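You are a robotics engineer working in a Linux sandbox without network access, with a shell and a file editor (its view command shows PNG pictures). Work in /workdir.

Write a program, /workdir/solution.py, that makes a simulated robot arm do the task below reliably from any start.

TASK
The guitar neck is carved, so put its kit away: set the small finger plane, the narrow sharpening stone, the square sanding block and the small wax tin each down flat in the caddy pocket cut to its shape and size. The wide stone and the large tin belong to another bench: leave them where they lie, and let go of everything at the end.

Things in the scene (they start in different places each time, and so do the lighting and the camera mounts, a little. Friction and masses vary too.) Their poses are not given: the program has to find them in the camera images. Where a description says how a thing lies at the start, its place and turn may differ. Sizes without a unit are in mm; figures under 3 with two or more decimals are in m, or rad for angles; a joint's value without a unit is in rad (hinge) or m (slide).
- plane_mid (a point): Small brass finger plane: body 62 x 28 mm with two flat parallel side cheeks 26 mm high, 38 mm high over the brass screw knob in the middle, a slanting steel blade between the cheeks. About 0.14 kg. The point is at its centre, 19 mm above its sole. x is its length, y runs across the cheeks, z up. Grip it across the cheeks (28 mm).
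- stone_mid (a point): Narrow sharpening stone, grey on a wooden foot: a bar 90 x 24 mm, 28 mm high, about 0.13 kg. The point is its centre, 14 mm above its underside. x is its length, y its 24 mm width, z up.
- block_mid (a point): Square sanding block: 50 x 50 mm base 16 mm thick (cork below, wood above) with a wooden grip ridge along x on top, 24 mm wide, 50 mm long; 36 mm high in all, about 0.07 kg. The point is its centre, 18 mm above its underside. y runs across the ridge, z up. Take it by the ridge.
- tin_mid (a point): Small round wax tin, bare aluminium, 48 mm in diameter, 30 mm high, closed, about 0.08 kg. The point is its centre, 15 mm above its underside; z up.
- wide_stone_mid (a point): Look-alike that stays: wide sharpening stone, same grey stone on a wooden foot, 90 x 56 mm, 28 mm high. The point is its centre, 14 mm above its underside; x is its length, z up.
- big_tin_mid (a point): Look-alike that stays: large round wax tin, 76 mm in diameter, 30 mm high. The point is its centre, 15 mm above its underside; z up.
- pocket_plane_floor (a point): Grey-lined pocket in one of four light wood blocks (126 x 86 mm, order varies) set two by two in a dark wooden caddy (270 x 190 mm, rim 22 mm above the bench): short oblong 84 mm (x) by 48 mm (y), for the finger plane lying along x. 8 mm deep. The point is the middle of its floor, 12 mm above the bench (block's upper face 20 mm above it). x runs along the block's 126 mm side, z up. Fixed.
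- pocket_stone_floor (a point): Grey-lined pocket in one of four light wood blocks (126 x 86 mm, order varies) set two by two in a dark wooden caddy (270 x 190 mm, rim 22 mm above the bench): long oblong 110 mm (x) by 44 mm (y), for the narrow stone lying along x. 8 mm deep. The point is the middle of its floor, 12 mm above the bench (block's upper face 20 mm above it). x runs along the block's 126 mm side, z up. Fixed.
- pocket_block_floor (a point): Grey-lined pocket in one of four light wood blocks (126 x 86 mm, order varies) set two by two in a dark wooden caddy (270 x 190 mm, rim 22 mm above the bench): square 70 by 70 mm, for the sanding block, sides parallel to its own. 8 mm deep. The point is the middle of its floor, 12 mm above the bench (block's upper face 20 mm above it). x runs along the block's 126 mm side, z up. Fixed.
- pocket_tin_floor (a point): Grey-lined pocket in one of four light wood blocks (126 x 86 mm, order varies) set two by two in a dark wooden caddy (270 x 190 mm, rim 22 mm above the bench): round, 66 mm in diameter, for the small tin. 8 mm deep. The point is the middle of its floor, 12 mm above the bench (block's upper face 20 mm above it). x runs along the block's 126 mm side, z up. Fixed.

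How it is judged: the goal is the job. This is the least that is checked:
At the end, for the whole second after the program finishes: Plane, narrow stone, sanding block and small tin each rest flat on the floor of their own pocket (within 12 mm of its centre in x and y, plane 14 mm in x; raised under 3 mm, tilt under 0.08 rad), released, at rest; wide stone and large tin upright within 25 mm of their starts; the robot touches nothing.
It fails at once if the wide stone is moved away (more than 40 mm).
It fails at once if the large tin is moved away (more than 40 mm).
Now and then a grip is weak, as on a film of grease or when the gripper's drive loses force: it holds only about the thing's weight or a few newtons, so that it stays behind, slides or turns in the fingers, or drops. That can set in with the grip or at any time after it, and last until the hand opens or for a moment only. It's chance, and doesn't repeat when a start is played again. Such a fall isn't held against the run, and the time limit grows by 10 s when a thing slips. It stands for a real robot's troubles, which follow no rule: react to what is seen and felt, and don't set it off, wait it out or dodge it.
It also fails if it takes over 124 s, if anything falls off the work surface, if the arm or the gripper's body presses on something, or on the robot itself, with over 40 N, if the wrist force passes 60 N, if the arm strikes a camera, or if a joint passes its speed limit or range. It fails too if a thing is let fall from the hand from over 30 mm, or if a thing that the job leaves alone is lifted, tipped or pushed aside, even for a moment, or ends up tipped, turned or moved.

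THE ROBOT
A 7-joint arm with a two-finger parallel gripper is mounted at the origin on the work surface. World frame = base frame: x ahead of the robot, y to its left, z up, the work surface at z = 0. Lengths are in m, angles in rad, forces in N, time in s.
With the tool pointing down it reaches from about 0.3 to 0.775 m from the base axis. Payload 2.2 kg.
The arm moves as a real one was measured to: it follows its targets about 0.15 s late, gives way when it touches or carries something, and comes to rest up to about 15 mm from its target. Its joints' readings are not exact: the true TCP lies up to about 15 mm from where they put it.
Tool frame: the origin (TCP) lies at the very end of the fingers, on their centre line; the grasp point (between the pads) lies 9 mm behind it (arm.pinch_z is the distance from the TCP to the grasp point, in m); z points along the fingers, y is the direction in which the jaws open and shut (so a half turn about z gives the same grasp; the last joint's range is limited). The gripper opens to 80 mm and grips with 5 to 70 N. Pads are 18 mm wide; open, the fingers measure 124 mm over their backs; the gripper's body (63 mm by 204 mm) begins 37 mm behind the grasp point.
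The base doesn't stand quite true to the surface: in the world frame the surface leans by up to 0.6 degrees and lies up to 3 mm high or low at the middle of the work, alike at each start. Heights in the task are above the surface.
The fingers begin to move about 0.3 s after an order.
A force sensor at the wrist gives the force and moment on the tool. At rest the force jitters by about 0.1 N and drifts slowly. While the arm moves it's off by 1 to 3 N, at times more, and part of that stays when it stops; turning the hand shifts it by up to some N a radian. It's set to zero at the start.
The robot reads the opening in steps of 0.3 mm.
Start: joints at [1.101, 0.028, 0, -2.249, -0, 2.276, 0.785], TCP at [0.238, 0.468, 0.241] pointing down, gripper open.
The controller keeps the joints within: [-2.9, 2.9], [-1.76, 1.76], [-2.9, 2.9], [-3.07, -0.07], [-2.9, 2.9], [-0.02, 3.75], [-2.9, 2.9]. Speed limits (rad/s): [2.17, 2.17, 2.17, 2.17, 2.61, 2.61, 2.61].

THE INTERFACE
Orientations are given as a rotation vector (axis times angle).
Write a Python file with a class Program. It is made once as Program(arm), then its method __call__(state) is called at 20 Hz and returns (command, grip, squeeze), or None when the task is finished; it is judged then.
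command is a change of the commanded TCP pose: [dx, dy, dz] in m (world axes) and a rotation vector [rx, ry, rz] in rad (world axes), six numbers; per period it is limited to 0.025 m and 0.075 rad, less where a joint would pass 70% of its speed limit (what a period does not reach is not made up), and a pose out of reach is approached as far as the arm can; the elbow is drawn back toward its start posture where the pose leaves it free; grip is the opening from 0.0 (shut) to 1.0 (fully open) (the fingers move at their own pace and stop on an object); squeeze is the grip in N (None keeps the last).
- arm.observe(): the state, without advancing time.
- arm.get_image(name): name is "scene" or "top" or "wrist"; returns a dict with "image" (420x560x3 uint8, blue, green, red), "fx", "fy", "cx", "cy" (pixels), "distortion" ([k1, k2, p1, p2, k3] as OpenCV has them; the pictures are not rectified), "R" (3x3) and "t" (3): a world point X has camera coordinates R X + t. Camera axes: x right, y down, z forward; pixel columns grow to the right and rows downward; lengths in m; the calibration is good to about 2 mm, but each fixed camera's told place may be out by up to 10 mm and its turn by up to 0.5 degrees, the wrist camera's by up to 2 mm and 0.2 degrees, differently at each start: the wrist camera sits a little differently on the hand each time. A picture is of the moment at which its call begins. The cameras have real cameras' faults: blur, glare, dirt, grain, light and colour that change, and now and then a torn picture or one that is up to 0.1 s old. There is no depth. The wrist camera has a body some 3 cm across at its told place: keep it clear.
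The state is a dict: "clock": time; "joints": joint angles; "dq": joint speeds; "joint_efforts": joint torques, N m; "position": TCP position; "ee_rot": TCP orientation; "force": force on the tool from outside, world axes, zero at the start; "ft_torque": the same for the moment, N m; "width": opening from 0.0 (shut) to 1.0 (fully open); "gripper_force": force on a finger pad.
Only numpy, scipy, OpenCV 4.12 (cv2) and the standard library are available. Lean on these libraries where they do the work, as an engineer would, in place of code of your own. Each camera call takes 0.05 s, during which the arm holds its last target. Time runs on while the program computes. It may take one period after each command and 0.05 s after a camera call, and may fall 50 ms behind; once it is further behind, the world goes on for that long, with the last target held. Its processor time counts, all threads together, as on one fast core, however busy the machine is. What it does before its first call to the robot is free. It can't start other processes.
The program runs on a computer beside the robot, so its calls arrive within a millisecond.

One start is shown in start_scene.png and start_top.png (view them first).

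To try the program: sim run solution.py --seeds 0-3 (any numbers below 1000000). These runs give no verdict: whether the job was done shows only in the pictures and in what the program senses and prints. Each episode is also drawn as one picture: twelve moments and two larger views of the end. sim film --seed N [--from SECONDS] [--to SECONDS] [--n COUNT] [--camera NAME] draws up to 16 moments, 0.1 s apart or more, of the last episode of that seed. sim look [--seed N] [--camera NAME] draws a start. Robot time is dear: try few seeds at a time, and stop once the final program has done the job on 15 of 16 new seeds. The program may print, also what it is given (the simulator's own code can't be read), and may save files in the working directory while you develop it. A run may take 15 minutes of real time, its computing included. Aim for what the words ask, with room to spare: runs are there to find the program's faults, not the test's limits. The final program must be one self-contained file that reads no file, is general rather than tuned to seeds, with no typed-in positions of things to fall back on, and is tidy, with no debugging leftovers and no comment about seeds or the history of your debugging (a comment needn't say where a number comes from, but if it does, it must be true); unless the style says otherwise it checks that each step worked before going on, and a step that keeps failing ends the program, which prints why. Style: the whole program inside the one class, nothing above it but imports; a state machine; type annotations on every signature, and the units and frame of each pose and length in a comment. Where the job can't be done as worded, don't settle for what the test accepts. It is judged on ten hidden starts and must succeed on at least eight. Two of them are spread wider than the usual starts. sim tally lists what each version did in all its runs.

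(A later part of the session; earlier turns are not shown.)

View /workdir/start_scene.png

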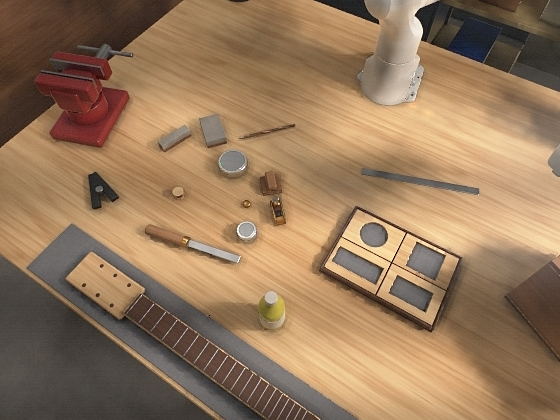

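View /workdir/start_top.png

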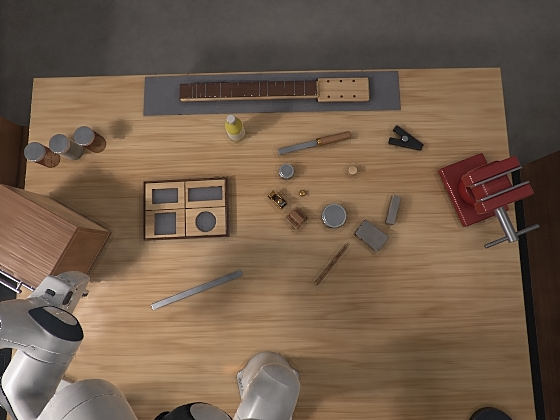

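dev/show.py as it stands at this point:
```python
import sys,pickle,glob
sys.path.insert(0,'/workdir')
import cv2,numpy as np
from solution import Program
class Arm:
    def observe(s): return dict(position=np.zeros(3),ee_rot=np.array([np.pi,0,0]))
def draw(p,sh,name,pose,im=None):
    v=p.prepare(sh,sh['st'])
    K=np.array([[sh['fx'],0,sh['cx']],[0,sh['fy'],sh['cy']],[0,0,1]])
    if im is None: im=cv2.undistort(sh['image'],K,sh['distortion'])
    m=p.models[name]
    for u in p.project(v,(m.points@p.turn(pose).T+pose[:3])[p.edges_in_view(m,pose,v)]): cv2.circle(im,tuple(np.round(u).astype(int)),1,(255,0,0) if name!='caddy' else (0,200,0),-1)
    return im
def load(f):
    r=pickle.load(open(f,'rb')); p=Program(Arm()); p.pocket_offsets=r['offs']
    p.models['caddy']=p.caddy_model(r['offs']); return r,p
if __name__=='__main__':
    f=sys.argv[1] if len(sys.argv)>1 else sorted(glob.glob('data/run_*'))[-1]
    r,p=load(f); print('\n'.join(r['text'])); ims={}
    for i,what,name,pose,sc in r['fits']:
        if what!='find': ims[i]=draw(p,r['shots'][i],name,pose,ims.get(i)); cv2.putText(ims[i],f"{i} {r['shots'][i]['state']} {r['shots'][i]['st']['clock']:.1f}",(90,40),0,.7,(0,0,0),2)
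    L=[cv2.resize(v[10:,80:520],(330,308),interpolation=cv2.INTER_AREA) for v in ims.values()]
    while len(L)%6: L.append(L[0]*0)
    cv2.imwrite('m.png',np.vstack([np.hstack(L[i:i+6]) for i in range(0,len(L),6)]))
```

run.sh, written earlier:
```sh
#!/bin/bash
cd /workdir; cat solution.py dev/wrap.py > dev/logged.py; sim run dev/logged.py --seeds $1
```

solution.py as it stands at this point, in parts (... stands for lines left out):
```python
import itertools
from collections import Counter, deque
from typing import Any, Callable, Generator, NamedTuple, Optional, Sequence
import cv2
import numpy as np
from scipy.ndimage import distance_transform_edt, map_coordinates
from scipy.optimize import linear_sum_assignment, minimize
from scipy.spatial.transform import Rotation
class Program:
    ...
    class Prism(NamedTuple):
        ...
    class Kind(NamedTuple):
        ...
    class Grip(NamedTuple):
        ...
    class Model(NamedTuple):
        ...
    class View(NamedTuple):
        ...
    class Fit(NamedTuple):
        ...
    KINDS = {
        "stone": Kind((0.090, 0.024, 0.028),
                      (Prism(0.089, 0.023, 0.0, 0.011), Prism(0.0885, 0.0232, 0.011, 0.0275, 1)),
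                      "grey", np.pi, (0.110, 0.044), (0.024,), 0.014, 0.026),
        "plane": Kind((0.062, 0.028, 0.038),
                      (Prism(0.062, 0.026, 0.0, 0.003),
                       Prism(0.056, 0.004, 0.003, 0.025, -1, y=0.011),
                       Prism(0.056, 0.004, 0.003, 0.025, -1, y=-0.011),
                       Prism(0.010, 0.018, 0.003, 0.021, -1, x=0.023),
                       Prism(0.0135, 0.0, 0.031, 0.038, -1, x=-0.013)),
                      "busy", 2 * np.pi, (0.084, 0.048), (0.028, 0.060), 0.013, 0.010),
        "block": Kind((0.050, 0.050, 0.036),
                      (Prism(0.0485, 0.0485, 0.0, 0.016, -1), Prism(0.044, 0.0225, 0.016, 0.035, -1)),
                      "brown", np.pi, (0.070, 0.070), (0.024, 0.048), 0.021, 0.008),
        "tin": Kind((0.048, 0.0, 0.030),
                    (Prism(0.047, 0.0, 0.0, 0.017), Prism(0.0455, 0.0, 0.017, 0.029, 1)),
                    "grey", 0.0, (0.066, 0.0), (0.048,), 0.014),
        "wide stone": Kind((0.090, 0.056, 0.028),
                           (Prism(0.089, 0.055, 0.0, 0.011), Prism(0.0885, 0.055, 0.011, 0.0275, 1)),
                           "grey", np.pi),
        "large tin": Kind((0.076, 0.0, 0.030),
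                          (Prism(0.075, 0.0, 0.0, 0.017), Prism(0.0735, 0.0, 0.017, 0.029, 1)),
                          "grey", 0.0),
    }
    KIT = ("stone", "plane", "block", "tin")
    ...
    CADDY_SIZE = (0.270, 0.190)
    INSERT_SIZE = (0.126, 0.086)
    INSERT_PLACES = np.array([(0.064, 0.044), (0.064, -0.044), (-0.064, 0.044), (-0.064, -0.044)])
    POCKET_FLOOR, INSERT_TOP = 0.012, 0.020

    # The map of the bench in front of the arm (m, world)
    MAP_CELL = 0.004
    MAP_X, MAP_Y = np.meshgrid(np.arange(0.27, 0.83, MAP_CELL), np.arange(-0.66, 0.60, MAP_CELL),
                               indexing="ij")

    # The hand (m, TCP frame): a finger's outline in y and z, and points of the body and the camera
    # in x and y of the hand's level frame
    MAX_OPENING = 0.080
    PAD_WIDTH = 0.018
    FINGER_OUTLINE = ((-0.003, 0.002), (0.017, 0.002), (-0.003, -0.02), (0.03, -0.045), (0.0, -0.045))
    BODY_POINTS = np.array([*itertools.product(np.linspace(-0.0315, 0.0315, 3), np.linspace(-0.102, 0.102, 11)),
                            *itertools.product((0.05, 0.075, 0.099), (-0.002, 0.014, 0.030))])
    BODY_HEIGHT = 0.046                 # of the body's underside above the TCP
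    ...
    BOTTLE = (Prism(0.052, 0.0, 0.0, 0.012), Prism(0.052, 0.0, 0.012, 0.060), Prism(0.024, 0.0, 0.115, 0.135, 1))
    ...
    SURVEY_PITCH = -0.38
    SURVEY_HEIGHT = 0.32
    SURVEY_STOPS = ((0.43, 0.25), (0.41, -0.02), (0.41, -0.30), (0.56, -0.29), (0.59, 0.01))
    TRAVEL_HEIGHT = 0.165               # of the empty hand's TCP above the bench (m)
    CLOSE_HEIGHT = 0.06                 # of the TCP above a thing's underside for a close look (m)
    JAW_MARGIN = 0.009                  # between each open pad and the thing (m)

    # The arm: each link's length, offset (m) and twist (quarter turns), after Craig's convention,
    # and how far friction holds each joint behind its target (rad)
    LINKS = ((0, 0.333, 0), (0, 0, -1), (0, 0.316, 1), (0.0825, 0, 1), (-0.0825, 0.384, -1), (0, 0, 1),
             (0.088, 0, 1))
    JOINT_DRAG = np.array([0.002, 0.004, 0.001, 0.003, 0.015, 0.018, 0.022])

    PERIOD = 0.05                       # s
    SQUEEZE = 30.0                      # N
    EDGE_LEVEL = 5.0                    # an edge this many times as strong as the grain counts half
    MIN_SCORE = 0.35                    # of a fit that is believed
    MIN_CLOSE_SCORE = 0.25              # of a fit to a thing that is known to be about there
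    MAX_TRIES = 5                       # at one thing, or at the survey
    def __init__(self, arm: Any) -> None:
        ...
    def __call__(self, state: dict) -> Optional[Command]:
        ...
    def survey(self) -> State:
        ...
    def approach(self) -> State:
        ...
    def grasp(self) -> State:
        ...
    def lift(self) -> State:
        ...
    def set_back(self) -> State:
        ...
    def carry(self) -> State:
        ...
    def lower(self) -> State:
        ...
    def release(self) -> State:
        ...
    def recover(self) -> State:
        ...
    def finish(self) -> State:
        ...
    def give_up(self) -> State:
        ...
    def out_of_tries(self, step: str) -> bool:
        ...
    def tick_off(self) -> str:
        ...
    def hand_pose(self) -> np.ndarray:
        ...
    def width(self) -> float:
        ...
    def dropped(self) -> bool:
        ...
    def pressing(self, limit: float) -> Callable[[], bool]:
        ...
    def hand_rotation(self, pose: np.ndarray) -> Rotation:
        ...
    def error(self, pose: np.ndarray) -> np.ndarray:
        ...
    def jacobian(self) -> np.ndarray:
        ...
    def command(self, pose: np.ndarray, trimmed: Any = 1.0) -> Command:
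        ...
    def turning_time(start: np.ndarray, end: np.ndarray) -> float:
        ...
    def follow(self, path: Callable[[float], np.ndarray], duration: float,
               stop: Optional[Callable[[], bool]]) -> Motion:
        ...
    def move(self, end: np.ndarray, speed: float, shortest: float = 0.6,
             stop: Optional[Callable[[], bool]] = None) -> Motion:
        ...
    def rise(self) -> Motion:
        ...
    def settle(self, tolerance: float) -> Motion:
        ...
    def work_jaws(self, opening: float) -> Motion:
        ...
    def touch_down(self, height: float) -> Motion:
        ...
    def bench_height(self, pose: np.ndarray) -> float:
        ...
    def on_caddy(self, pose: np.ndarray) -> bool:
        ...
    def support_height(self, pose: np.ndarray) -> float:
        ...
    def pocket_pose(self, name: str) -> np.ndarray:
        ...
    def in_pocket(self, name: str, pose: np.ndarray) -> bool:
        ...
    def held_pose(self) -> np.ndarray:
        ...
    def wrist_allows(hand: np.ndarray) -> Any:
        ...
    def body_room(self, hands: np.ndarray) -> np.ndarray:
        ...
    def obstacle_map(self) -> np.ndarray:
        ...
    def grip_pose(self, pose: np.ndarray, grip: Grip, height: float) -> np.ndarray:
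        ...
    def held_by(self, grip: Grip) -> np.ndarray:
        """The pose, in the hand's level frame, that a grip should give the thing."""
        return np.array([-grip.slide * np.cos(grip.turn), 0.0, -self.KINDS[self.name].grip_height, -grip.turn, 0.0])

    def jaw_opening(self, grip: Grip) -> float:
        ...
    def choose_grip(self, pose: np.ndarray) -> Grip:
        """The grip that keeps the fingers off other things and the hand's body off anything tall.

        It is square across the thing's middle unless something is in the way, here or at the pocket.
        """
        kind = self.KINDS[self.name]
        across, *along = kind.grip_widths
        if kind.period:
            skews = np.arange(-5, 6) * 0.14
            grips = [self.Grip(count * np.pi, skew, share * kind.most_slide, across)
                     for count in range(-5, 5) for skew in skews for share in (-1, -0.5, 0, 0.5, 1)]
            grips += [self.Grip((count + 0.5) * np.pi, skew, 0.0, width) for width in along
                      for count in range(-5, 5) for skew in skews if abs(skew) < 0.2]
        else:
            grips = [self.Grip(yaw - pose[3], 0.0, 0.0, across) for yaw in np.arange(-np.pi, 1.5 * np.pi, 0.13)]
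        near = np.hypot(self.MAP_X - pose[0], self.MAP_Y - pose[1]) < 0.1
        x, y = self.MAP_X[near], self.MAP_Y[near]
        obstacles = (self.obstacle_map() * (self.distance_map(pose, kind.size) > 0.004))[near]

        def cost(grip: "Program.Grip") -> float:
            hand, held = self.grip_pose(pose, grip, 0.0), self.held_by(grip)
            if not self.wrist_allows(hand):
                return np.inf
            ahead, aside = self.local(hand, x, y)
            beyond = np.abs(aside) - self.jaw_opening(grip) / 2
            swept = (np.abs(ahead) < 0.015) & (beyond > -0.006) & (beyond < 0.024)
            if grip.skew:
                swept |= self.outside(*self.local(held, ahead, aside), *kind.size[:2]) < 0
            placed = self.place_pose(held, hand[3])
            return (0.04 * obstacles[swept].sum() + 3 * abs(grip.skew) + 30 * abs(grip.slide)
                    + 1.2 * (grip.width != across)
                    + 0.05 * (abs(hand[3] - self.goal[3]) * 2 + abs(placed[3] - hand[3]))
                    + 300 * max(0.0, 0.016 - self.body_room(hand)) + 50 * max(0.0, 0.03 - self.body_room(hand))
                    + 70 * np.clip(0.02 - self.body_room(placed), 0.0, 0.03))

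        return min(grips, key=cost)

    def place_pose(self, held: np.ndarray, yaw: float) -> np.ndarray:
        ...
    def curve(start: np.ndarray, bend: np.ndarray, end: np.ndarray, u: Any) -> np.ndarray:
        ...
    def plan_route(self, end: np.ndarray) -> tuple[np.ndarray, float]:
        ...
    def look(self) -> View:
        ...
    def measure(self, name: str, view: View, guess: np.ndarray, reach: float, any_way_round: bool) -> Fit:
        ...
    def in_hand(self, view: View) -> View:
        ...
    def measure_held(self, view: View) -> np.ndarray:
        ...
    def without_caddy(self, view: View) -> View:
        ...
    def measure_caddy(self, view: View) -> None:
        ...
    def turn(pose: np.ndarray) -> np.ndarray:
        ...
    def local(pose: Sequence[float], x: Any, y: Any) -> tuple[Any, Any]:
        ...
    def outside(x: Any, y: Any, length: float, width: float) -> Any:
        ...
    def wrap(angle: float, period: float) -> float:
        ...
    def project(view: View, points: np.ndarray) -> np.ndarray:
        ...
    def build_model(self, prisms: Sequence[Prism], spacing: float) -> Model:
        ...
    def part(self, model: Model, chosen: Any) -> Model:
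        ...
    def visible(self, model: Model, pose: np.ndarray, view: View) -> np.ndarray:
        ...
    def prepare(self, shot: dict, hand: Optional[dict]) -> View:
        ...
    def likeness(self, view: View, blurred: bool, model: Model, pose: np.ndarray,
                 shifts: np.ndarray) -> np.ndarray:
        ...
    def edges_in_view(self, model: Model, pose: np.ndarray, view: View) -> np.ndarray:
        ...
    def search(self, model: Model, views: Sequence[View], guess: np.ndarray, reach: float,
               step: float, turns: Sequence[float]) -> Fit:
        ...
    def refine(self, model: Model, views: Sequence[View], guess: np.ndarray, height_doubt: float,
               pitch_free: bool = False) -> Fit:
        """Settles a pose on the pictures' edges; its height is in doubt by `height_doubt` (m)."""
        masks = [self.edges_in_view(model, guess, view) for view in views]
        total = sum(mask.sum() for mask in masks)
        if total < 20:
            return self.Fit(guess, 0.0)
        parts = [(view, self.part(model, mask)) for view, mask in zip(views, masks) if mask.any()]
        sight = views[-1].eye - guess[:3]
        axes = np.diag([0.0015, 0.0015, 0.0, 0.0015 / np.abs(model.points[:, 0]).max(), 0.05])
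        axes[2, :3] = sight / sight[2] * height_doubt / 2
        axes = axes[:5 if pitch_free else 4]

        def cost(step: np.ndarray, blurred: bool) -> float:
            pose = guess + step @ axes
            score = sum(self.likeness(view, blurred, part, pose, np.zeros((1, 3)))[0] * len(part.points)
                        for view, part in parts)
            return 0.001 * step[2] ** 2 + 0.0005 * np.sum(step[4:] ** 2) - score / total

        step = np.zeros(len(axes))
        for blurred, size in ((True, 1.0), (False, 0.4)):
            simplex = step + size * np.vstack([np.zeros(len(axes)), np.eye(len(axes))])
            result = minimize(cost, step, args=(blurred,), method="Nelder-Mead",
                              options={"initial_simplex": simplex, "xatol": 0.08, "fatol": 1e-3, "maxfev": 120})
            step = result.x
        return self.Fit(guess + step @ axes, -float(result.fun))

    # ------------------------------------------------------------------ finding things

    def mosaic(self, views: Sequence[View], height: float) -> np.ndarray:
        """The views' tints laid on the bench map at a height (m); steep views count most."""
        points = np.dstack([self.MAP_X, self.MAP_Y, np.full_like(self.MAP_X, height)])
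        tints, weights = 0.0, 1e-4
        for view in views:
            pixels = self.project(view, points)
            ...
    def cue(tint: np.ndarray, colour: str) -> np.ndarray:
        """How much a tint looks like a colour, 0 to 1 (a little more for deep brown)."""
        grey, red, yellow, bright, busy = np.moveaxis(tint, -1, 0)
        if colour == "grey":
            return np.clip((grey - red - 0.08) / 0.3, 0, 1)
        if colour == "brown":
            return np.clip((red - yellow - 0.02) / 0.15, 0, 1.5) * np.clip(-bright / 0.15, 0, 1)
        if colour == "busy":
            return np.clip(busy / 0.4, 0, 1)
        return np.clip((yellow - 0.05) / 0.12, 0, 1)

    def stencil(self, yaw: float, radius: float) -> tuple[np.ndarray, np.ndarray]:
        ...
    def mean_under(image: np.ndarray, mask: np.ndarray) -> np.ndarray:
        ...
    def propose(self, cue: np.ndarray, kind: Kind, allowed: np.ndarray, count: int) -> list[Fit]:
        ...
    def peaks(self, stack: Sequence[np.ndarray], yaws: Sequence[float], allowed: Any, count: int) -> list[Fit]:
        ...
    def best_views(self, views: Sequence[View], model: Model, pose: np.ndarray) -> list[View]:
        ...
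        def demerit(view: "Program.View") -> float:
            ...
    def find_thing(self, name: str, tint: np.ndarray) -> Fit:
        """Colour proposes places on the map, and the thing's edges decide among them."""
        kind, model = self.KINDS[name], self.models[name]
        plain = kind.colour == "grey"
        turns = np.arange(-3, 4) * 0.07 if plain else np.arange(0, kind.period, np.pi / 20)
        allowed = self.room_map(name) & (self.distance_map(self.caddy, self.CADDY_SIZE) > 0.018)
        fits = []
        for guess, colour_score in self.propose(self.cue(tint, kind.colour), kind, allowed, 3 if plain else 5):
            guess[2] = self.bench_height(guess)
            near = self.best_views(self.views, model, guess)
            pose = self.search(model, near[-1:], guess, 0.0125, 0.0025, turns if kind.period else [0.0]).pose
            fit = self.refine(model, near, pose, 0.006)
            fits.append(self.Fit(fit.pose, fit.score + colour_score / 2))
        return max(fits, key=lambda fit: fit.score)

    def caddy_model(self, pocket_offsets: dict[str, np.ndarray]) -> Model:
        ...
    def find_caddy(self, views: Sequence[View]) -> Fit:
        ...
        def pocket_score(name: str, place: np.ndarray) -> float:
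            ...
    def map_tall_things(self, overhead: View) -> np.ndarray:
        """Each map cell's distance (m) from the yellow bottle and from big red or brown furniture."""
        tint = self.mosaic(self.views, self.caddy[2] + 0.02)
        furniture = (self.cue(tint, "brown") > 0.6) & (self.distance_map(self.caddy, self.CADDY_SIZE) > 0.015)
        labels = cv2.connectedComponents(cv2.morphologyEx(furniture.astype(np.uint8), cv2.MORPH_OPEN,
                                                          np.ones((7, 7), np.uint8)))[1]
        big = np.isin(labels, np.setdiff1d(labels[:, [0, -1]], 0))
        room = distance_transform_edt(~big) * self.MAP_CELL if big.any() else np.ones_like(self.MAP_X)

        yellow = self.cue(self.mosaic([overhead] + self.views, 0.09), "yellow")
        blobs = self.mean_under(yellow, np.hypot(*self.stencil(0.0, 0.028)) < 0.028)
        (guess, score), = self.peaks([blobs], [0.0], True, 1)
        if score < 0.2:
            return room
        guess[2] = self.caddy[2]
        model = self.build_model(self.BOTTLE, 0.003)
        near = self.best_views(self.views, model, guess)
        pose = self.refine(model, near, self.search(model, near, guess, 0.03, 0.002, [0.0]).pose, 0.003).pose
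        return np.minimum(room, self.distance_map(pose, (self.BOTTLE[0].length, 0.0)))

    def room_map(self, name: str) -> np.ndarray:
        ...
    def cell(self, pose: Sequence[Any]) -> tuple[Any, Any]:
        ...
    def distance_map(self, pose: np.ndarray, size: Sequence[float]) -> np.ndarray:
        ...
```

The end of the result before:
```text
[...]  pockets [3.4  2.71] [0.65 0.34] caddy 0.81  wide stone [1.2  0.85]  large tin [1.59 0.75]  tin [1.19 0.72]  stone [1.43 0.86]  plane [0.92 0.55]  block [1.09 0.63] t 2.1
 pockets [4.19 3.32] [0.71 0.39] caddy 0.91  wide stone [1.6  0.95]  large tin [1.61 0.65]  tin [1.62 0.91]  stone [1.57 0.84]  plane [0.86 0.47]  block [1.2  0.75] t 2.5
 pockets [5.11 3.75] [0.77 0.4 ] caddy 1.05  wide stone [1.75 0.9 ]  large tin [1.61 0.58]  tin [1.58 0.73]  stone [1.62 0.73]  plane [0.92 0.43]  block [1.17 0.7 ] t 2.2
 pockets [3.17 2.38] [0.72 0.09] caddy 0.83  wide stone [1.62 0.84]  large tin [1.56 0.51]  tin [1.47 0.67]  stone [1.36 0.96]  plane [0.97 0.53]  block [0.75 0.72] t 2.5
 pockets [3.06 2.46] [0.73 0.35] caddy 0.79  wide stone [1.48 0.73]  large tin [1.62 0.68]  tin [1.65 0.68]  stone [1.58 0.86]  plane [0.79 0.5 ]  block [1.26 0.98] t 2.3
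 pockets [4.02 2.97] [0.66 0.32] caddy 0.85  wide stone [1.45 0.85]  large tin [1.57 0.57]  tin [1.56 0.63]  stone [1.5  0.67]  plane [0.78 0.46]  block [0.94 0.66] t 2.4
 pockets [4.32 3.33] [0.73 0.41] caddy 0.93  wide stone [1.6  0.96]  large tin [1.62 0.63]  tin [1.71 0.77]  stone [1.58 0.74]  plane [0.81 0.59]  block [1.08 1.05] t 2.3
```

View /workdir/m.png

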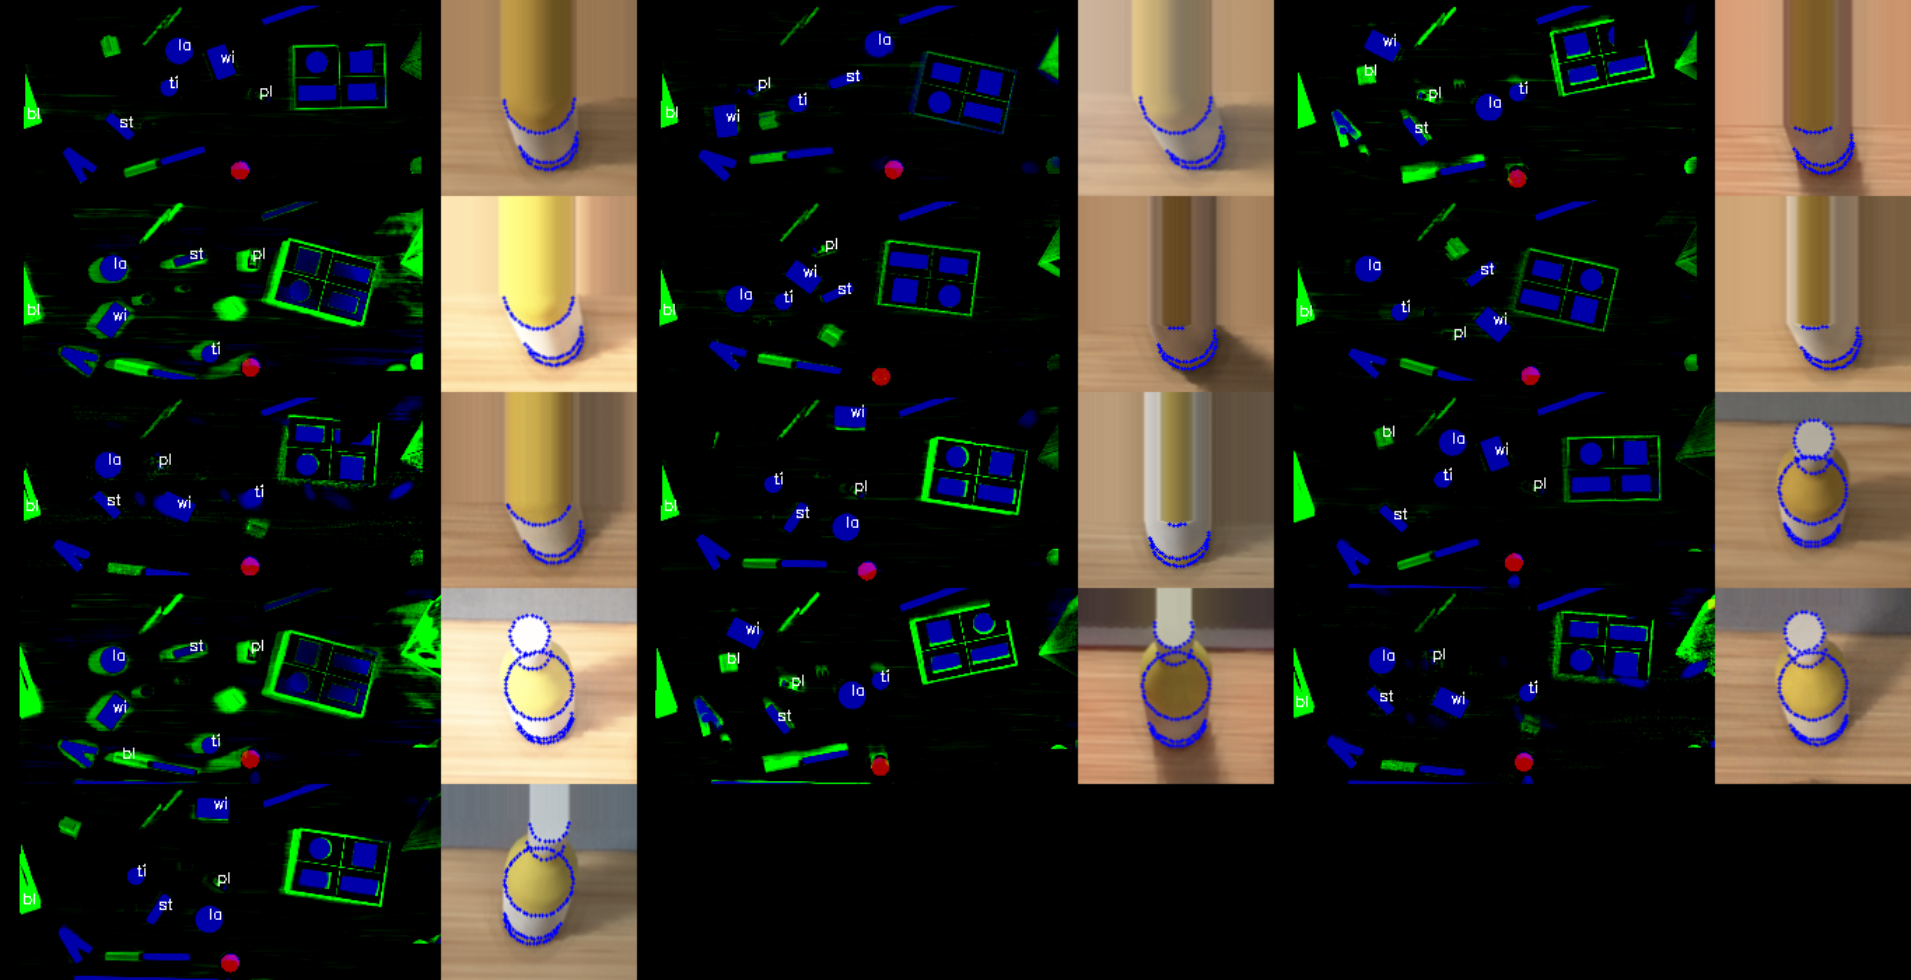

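```bash
cd /workdir; python3 - <<'E'
exec(open('dev/ed.py').read())
rep("np.arange(-0.66, 0.60, MAP_CELL)","np.arange(-0.60, 0.56, MAP_CELL)")
rep('''(self.cue(tint, "brown") > 0.6)''','''(self.cue(tint, "brown") > 0.35)''')
rep('''        allowed = self.room_map(name) & (self.distance_map(self.caddy, self.CADDY_SIZE) > 0.018)
''','''        allowed = self.room_map(name) & (self.distance_map(self.caddy, self.CADDY_SIZE) > 0.018)
        allowed &= (self.elbow_room > 0.01) & (np.hypot(self.MAP_X, self.MAP_Y) < self.REACH + 0.01)
''')
rep("    JOINT_DRAG =","    REACH = 0.775\n    JOINT_DRAG =")
rep('''            fits.append(self.Fit(fit.pose, fit.score + colour_score / 2))''','''            fits.append(self.Fit(fit.pose, self.all_round(model, near, fit) + min(colour_score, 1.0) / 3))''')
rep('''    # ------------------------------------------------------------------ finding things
''','''    def all_round(self, model: Model, views: Sequence[View], fit: Fit) -> float:
        """A fit's score averaged with that of its worst side: a look-alike lacks at least one side."""
        facing = np.rint(np.arctan2(model.tangents[:, 1], model.tangents[:, 0]) / (np.pi / 2)) % 4
        shown = [self.visible(model, fit.pose, view) for view in views]
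        sides = [np.mean([self.likeness(view, False, self.part(model, seen & (facing == side)), fit.pose,
                                        np.zeros((1, 3)))[0] for view, seen in zip(views, shown)])
                 for side in range(4)]
        return float(fit.score + min(sides)) / 2

    # ------------------------------------------------------------------ finding things
''')
rep("np.clip((red - yellow - 0.02) / 0.15, 0, 1.5)","np.clip((red - yellow - 0.02) / 0.15, 0, 2)")
save()
E
export OMP_NUM_THREADS=1 OPENBLAS_NUM_THREADS=1; python3 dev/t7.py
```

View /workdir/m.png

```text
 pockets [4.79 3.55] [0.78 0.38] caddy 1.06  wide stone [1.47 0.42]  large tin [1.3  0.31]  tin [1.43 0.51]  stone [1.25 0.33]  plane [0.68 0.36]  block [0.87 0.29] t 2.6
 pockets [5.43 4.03] [0.75 0.41] caddy 1.07  wide stone [1.25 0.5 ]  large tin [0.85 0.45]  tin [1.4  0.42]  stone [1.4  0.38]  plane [0.8  0.23]  block [0.89 0.38] t 2.3
 pockets [2.63 2.49] [0.71 0.34] caddy 0.82  wide stone [1.21 0.52]  large tin [1.44 0.31]  tin [1.41 0.41]  stone [1.36 0.44]  plane [0.6  0.34]  block [0.94 0.3 ] t 2.5
 pockets [3.16 2.39] [0.72 0.11] caddy 0.80  wide stone [1.3  0.47]  large tin [1.33 0.34]  tin [1.12 0.26]  stone [1.11 0.19]  plane [0.66 0.27]  block [0.68 0.45] t 2.7
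 pockets [4.59 3.5 ] [0.69 0.36] caddy 0.94  wide stone [1.32 0.52]  large tin [1.42 0.3 ]  tin [1.36 0.26]  stone [1.37 0.3 ]  plane [0.55 0.3 ]  block [0.72 0.4 ] t 2.1
 pockets [4.65 3.6 ] [0.71 0.43] caddy 0.96  wide stone [1.44 0.44]  large tin [1.35 0.33]  tin [1.26 0.3 ]  stone [1.41 0.31]  plane [0.6  0.26]  block [0.8  0.34] t 2.3
 pockets [3.4  2.71] [0.65 0.34] caddy 0.81  wide stone [1.07 0.43]  large tin [1.37 0.5 ]  tin [1.12 0.36]  stone [1.17 0.37]  plane [0.7  0.23]  block [0.49 0.35] t 2.1
 pockets [4.19 3.32] [0.71 0.39] caddy 0.91  wide stone [1.35 0.45]  large tin [1.39 0.38]  tin [1.45 0.4 ]  stone [1.44 0.3 ]  plane [0.62 0.25]  block [0.25 0.13] t 2.2
 pockets [5.11 3.75] [0.77 0.4 ] caddy 1.05  wide stone [1.54 0.4 ]  large tin [1.45 0.3 ]  tin [1.37 0.38]  stone [1.4  0.34]  plane [0.73 0.2 ]  block [0.97 0.22] t 2.5
 pockets [3.17 2.38] [0.72 0.09] caddy 0.83  wide stone [1.41 0.26]  large tin [1.36 0.27]  tin [1.26 0.27]  stone [1.18 0.23]  plane [0.72 0.23]  block [0.65 0.46] t 2.2
 pockets [3.06 2.46] [0.73 0.35] caddy 0.79  wide stone [1.26 0.45]  large tin [1.42 0.44]  tin [1.5  0.46]  stone [1.41 0.52]  plane [0.57 0.2 ]  block [0.92 0.33] t 2.2
 pockets [4.02 2.97] [0.66 0.32] caddy 0.85  wide stone [1.31 0.36]  large tin [1.37 0.23]  tin [1.37 0.41]  stone [1.28 0.39]  plane [0.66 0.21]  block [0.58 0.4 ] t 3.2
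 pockets [4.32 3.33] [0.73 0.41] caddy 0.93  wide stone [1.41 0.48]  large tin [1.4  0.36]  tin [1.57 0.42]  stone [1.36 0.29]  plane [0.64 0.33]  block [0.82 0.34] t 3.2
```

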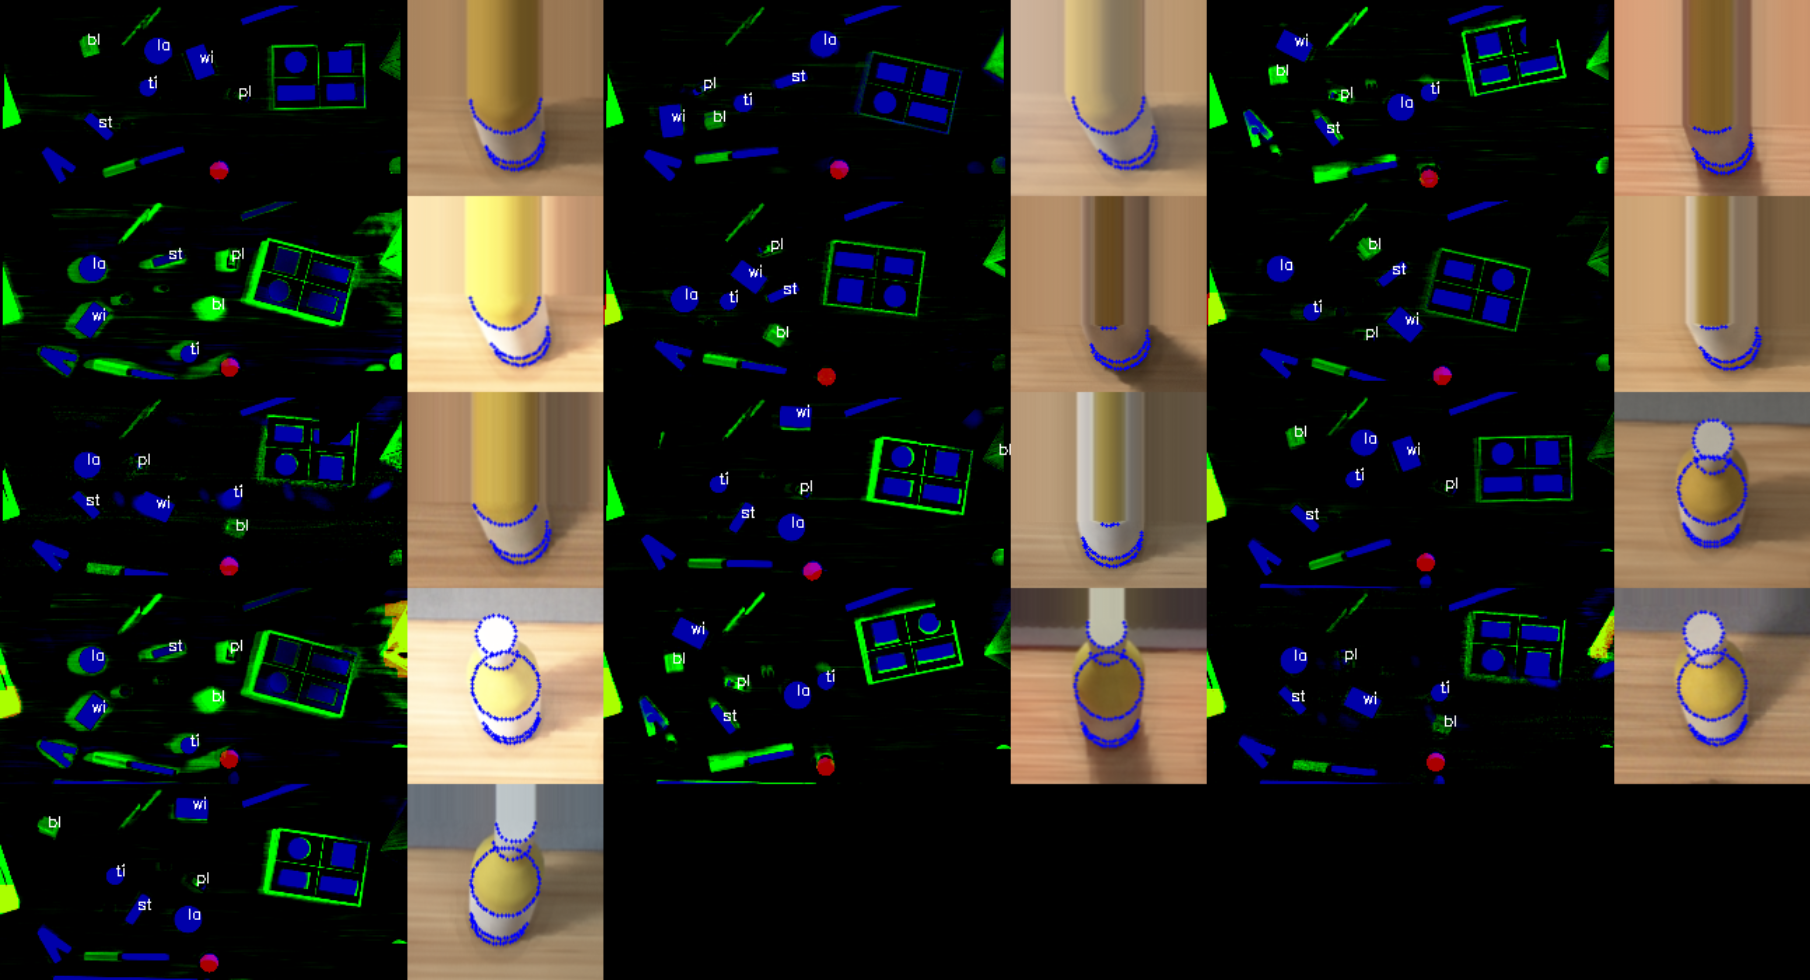

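```bash
cd /workdir; python3 - <<'E'
exec(open('dev/ed.py').read())
between('        furniture = (self.cue','        room = distance_transform','''        beyond = (self.MAP_Y > self.caddy[1]) & (self.distance_map(self.caddy, self.CADDY_SIZE) > 0.02)
        furniture = (tint[..., 1] > 0.28) | (beyond & (self.cue(tint, "brown") > 0.15))
        furniture = cv2.morphologyEx(furniture.astype(np.uint8), cv2.MORPH_OPEN, np.ones((3, 3), np.uint8))
        labels = cv2.connectedComponents(furniture)[1]
        big = np.isin(labels, np.setdiff1d(np.hstack([labels[:, :4], labels[:, -4:]]), 0))
''')
rep("from the yellow bottle and from big red or brown furniture.","from the yellow bottle and from the furniture at the map's ends.")
save()
E
cat > dev/t8.py <<'E'
import sys; sys.path.insert(0,'dev')
from show import *
np.set_printoptions(suppress=True,linewidth=200,precision=1)
for f in sys.argv[1:] or sorted(glob.glob('data/run_*.pkl'))[1:]:
  r,p=load(f); print(f); rng=np.random.default_rng(0)
  for i,what,name,pose,sc in r['fits']:
    if what in('caddy','find') and name=='caddy': p.caddy=pose; p.heights=p.heights or [(*pose[:3],1)]
    if what=='measure':
      sh=r['shots'][i]; v=p.prepare(sh,sh['st']); p.name=name; out=[]
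      for k in range(3):
        g=pose+np.r_[rng.uniform(-.003,.003,2),0,rng.uniform(-.03,.03),0]; ft=p.measure(name,v,g,.012,False); out.append(p.turn(ft.pose).T@(ft.pose-pose)[:3]*1000)
      print(f"{i:3} {sh['state']:9}{name:6} z={sh['st']['position'][2]:.2f}",*out,f'{ft.score:.2f} {p.all_round(p.models[name],[v],ft):.2f}')
E
export OMP_NUM_THREADS=1 OPENBLAS_NUM_THREADS=1; python3 dev/t8.py; python3 dev/t7.py $(ls data/run*.pkl | tail -5) >/dev/null
```

View /workdir/m.png

```text
data/run_1799221882369850263.pkl
  6 approach stone  z=0.15 [0.1 0.  0.3] [ 0. -0.  0.] [ 0.  -0.  -0.1] 1.24 1.04
  7 approach stone  z=0.07 [-0.1 -0.  -0. ] [-0.1 -0.1 -0.2] [-0.1 -0.1 -0.2] 1.32 1.14
 11 release  stone  z=0.08 [0.  0.1 0.1] [0.1 0.1 0.1] [0.1 0.1 0.1] 0.78 0.64
 12 approach plane  z=0.16 [-0.2  0.   0.3] [-0.3 -0.   0.4] [-0.3  0.   0.5] 0.76 0.62
 13 approach plane  z=0.07 [ 0.1 -0.1 -0.1] [ 0. -0. -0.] [ 0.1 -0.  -0.1] 0.78 0.73
 17 release  plane  z=0.08 [ 1.   0.1 -2.6] [ 0.8  0.1 -2.4] [ 1.1  0.2 -2.8] 0.70 0.69
 18 approach block  z=0.16 [-0.5 -0.3  1.3] [-0.5 -0.3  1.3] [-0.5 -0.3  1.3] 0.91 0.73
 19 approach block  z=0.07 [-0.2 -0.1  0.3] [-0.2 -0.1  0.2] [-0.2 -0.1  0.2] 0.86 0.73
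 23 release  block  z=0.08 [ 1.1  0.7 -3.7] [ 1.1  0.6 -3.1] [ 1.2  0.6 -3.4] 0.80 0.46
 24 approach tin    z=0.16 [ 0.  -0.3 -0.7] [-0.  -0.2 -0.6] [-0.  -0.4 -1.1] 1.05 0.95
 25 approach tin    z=0.07 [-0.   0.1  0.1] [-0.   0.1  0.2] [-0.  -0.1 -0.2] 1.03 0.92
 29 release  tin    z=0.08 [ 0.6 -0.   0.5] [ 0.9 -0.   0.7] [ 0.1 -0.   0.7] 0.68 0.58
data/run_1799221987872656914.pkl
data/run_1799222046709049501.pkl
  6 approach stone  z=0.15 [0.6 0.2 0.9] [0.5 0.1 0.9] [0.6 0.1 1. ] 1.16 0.94
  7 approach stone  z=0.07 [ 0.  -0.   0.1] [0.1 0.1 0.2] [0.1 0.1 0.1] 1.23 1.04
  9 approach stone  z=0.15 [0.1 0.2 0.5] [0.3 0.2 0.6] [0.3 0.2 0.8] 1.15 0.94
 10 approach stone  z=0.07 [-0.  -0.  -0.1] [-0.1  0.  -0.1] [-0.1  0.  -0.1] 1.22 1.02
 14 release  stone  z=0.08 [0.2 0.2 0.6] [0.1 0.2 0.3] [0.1 0.1 0.2] 0.69 0.71
 15 approach plane  z=0.16 [-0.5 -0.1 -0.5] [-0.5 -0.1 -0.8] [-0.5 -0.1 -0.6] 0.72 0.58
 16 approach plane  z=0.07 [-0.4 -0.1 -0.6] [-0.5 -0.1 -1. ] [-0.3 -0.1 -0.6] 0.80 0.63
 20 release  plane  z=0.08 [ 0.  -0.1  0.1] [-0.  -0.1  0. ] [-0.1 -0.1  0. ] 0.67 0.56
 21 approach block  z=0.16 [-0.3  0.1 -0.5] [-0.3  0.  -0.5] [-0.4  0.  -0.8] 0.80 0.67
 22 approach block  z=0.07 [-0.   0.3 -0.1] [-0.1  0.2 -0.2] [-0.1  0.3 -0.2] 0.84 0.74
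 26 release  block  z=0.08 [0.  0.1 0. ] [-0.4 -0.1 -1.1] [0.1 0.1 0.1] 0.76 0.66
 27 approach tin    z=0.16 [-0.  -0.1 -0.3] [ 0.1 -0.5 -0.8] [-0.1  0.   0. ] 0.97 0.87
 28 approach tin    z=0.07 [-0.   0.8  0.6] [-0.   0.2  0.2] [0.  0.7 0.7] 0.97 0.87
 32 release  tin    z=0.08 [-0.4 -0.1 -0.4] [ 0.   0.  -0.1] [ 0.  -0.  -0.2] 0.69 0.63
data/run_1799222138712293025.pkl
  6 approach stone  z=0.15 [0.1 0.1 0.4] [0.  0.  0.3] [0.  0.1 0.5] 1.08 0.96
  7 approach stone  z=0.07 [-0.1  0.1 -0.1] [-0.1  0.  -0.2] [-0.1 -0.  -0.2] 1.08 0.96
 11 release  stone  z=0.08 [ 0.2 -7.5  0.7] [ 0.  -7.5  0.1] [ 0.2 -7.4  0.9] 0.62 0.66
 12 approach plane  z=0.16 [-0.2  0.3  0.9] [-0.2  0.2  0.9] [-0.2  0.3  1.2] 0.72 0.61
 13 approach plane  z=0.07 [0.2 0.2 0.6] [0.4 0.2 1.1] [0.2 0.1 0.5] 0.64 0.46
 17 release  plane  z=0.08 [2.5 0.4 2. ] [2.3 0.2 1.6] [2.1 0.1 1.1] 0.67 0.59
 18 approach block  z=0.16 [ 0.4  0.  -0.6] [-0.1  0.1  0.2] [-0.   0.1  0.1] 0.51 0.29
 19 approach block  z=0.07 [-0.3  0.2  0.5] [ 0. -0. -0.] [ 0.  -0.  -0.1] 0.42 0.33
 23 release  block  z=0.08 [0.  0.  0.1] [ 0.  -0.   0.1] [0.1 0.  0. ] 0.65 0.61
 24 approach tin    z=0.16 [ 0.2 -0.1  0.8] [ 0.3 -0.2  1.3] [ 0.2 -0.2  0.9] 0.94 0.78
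 25 approach tin    z=0.07 [ 0.1 -0.1  0.2] [ 0.5 -0.4  0.7] [0.1 0.  0.1] 0.82 0.75
 29 release  tin    z=0.08 [-0.4  0.2 -0.3] [-0.1  0.  -0.1] [-0.2  0.2 -0.3] 0.65 0.60
data/run_1799222142644364765.pkl
  6 approach stone  z=0.15 [-0.   0.1 -0.2] [ 0.   0.1 -0.2] [ 0.   0.1 -0. ] 1.26 1.08
  7 approach stone  z=0.07 [ 0.  -0.1  0.1] [ 0.1 -0.  -0. ] [ 0. -0. -0.] 1.27 1.11
 11 release  stone  z=0.08 [-0.2 -0.5  2.8] [-0.2 -0.2  0.7] [-0.3 -0.5  2.9] 0.93 0.84
 12 approach plane  z=0.16 [-0.4  0.   1.6] [-0.5  0.1  1.7] [-0.5 -0.   2. ] 0.72 0.64
 13 approach plane  z=0.07 [-0.2 -0.   0.4] [-0.2 -0.   0.3] [-0.2 -0.   0.4] 0.80 0.74
 17 release  plane  z=0.08 [-0.1 -0.   0.2] [-0.   0.   0.1] [-0.1 -0.   0.2] 0.67 0.66
 18 approach block  z=0.16 [0.2 0.2 0.6] [0.8 0.2 1.7] [0.3 0.2 0.9] 0.90 0.72
 19 approach block  z=0.07 [0.2 0.2 0.3] [0.2 0.2 0.4] [3.6 0.4 2.4] 0.80 0.62
 23 release  block  z=0.08 [ 0.  -0.1  0. ] [ 0. -0.  0.] [-0.1 -0.1 -0.1] 1.02 0.92
 24 approach tin    z=0.15 [ 0.1  0.1 -0.4] [ 0.2  0.1 -0.6] [ 0.1  0.2 -0.2] 1.09 0.98
 25 approach tin    z=0.07 [ 0.   0.  -0.1] [-0.  0. -0.] [-0.1 -0.  -0.1] 1.07 0.97
 29 release  tin    z=0.08 [-0.9 -0.1  0.2] [0.2 0.  0.3] [-0.9 -0.2 -0.1] 0.66 0.56
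```

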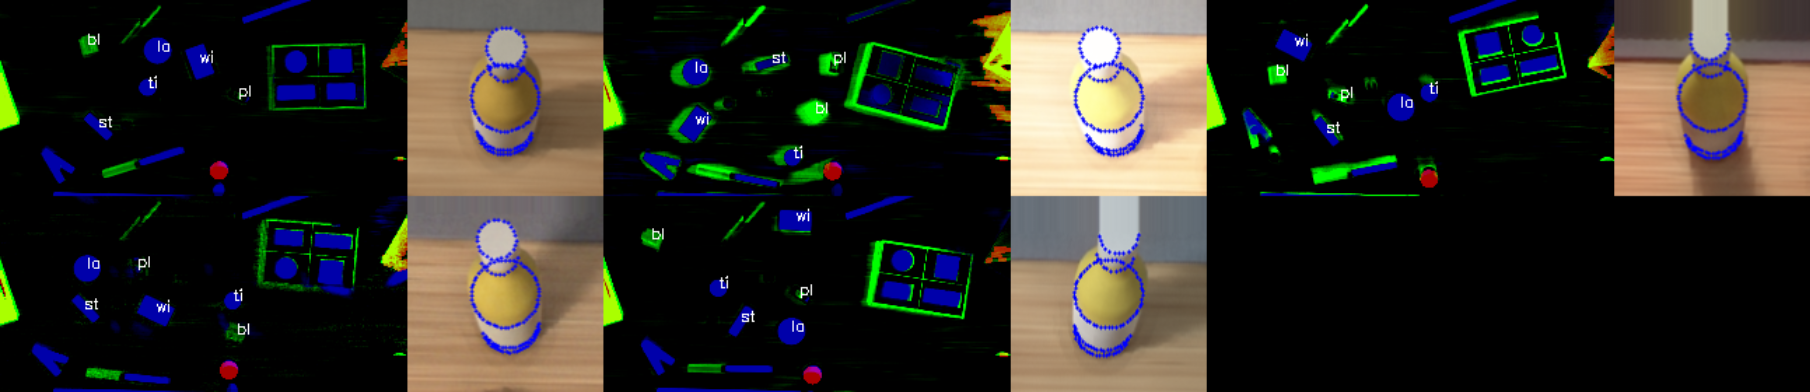

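```bash
cd /workdir; python3 - <<'E'
exec(open('dev/ed.py').read())
rep('''        axes = np.diag([0.0015, 0.0015, 0.0, 0.0015 / np.abs(model.points[:, 0]).max(), 0.05])
''','''        yaw_step = 0.0015 / np.abs(model.points[:, 0]).max() if model.prisms[0].width else 0.0
        axes = np.diag([0.0015, 0.0015, 0.0, yaw_step, 0.05])
''')
rep('''        return np.array([-grip.slide * np.cos(grip.turn), 0.0, -self.KINDS[self.name].grip_height, -grip.turn, 0.0])''','''        kind = self.KINDS[self.name]
        yaw = -grip.turn if kind.period else 0.0
        return np.array([-grip.slide * np.cos(yaw), 0.0, -kind.grip_height, yaw, 0.0])''')
save()
E
cat > dev/sum.sh <<'E'
#!/bin/bash
# run seeds and summarise
cd /workdir; dev/run.sh $1 > dev/out.txt; grep -v -E "drawn|printed:" dev/out.txt | sed 's/(forces.*limit)//'
python3 - <<'P'
import re,pickle
t=open('/workdir/dev/out.txt').read()
for s,f in re.findall(r'seed (\d+): .*?(data/run_\d+.pkl)',t,re.S):
    r=pickle.load(open(f,'rb')); print('==',s,f); last=''
    for l in r['text']:
        if 'POCKET' in l and l!=last: print('  ',l)
        if 'POCKET' in l: last=l
        m=re.search(r'grasp \[(.*?), (.*?), (.*?), (.*?)\] room (\S+) (\S+)',l)
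        if m and (float(m[2]) or float(m[3]) or float(m[5])<.04 or float(m[6])<.02): print('  ',l)
    print('   min scores',{k:round(min([x[4] for x in r['fits'] if x[1]==k] or [9]),2) for k in('find','measure','caddy')})
P
E
chmod +x dev/sum.sh; dev/sum.sh 0,114,129,112
```

```text
seed 0: ran (75.89 s, 2.74 s of it while the program computed)
  peaks : {'wrist_N': 13.12, 'joint_speed': 0.54}
    the kit is put away
    data/run_1799222673323556583.pkl {'survey': 1, 'stone': 1, 'plane': 1, 'block': 1, 'tin': 1}
seed 114: ran (88.42 s, 2.22 s of it while the program computed)
  peaks : {'wrist_N': 4.59, 'joint_speed': 0.56}
    the tin is not held firmly
    the kit is put away
    data/run_1799222691848727503.pkl {'survey': 1, 'stone': 1, 'plane': 1, 'block': 2, 'tin': 2}
seed 129: ran (74.84 s, 1.99 s of it while the program computed)
  peaks : {'wrist_N': 4.53, 'joint_speed': 0.58}
    the kit is put away
    data/run_1799222664751455076.pkl {'survey': 1, 'stone': 1, 'plane': 1, 'block': 1, 'tin': 1}
seed 112: ran (90.98 s, 2.18 s of it while the program computed)
  peaks : {'wrist_N': 5.05, 'joint_speed': 0.54}
    the stone slipped out as it was lifted
    the kit is put away
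    data/run_1799222687863541807.pkl {'survey': 1, 'stone': 2, 'plane': 1, 'block': 1, 'tin': 1}
4 run
== 0 data/run_1799222673323556583.pkl
   8.3    grasp [-3.142, 0.0, 0.013, 0.024] room 0.222 0.024
   12.1    grasp [-3.142, 0.0, 0.013, 0.024] room 0.223 0.024
   26.8    POCKET stone True [-0.3 -0.9 -0. ] -0.2
   43.0    POCKET plane True [ 1.3 -1.1  0.4] -2.7
   58.2    POCKET block True [-6.4 -0.1  0.9] -0.5
   58.2    grasp [1.798, 0.0, 0.0, 0.048] room 0.036 0.171
   60.3    grasp [1.798, 0.0, 0.0, 0.048] room 0.036 0.171
   74.5    POCKET tin True [-2.4 -2.7  0.1] 44.7
   min scores {'find': 0.65, 'measure': 0.59, 'caddy': 0.56}
== 114 data/run_1799222691848727503.pkl
   8.3    grasp [0.0, 0.28, 0.026, 0.024] room 0.017 0.202
   11.3    grasp [0.0, 0.28, 0.026, 0.024] room 0.018 0.202
   25.6    POCKET stone True [-0.6 -1.9  0.3] -0.3
   25.6    grasp [-3.142, 0.0, 0.005, 0.028] room 0.031 0.139
   28.1    grasp [-3.142, 0.0, 0.005, 0.028] room 0.030 0.139
   43.7    POCKET plane True [-0.1 -2.3  0.4] -0.4
   60.2    POCKET block False [-2.  -9.5  1.4] 0.5
   60.2    POCKET block False [ -1.6 -11.1   8.3] 0.2
   61.2    POCKET block True [-2.2 -5.6  0.4] 0.4
   87.0    POCKET tin True [-3.5  0.3  0.2] 44.7
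   min scores {'find': 0.64, 'measure': 0.59, 'caddy': 0.58}
== 129 data/run_1799222664751455076.pkl
   27.4    POCKET stone True [-1.7 -3.   1.4] 0.2
   27.4    grasp [-1.571, -0.14, 0.0, 0.06] room 0.016 0.133
   29.8    grasp [-1.571, 0.0, 0.0, 0.06] room 0.015 0.133
   43.7    POCKET plane True [-1.5 -1.9 -0.1] -0.1
   58.7    POCKET block True [-0.7  0.3  0.6] -2.7
   73.3    POCKET tin True [-2.4 -2.   0.6] -0.4
   min scores {'find': 0.71, 'measure': 0.59, 'caddy': 0.71}
== 112 data/run_1799222687863541807.pkl
   8.3    grasp [0.0, 0.0, 0.0, 0.024] room 0.027 0.109
   13.2    grasp [0.0, 0.0, 0.0, 0.024] room 0.026 0.109
   19.3    grasp [0.0, 0.0, 0.0, 0.024] room 0.026 0.109
   21.1    grasp [0.0, 0.0, 0.0, 0.024] room 0.026 0.109
   37.4    POCKET stone True [-0.4  0.2 -0.2] -0.6
   53.6    POCKET plane True [-1.8 -2.   0.4] -0.0
   71.0    POCKET block True [ 1.  -2.7  0.6] 0.0
   89.5    POCKET tin True [-4.  -0.7  0.4] 44.8
   min scores {'find': 0.7, 'measure': 0.55, 'caddy': 0.66}
```

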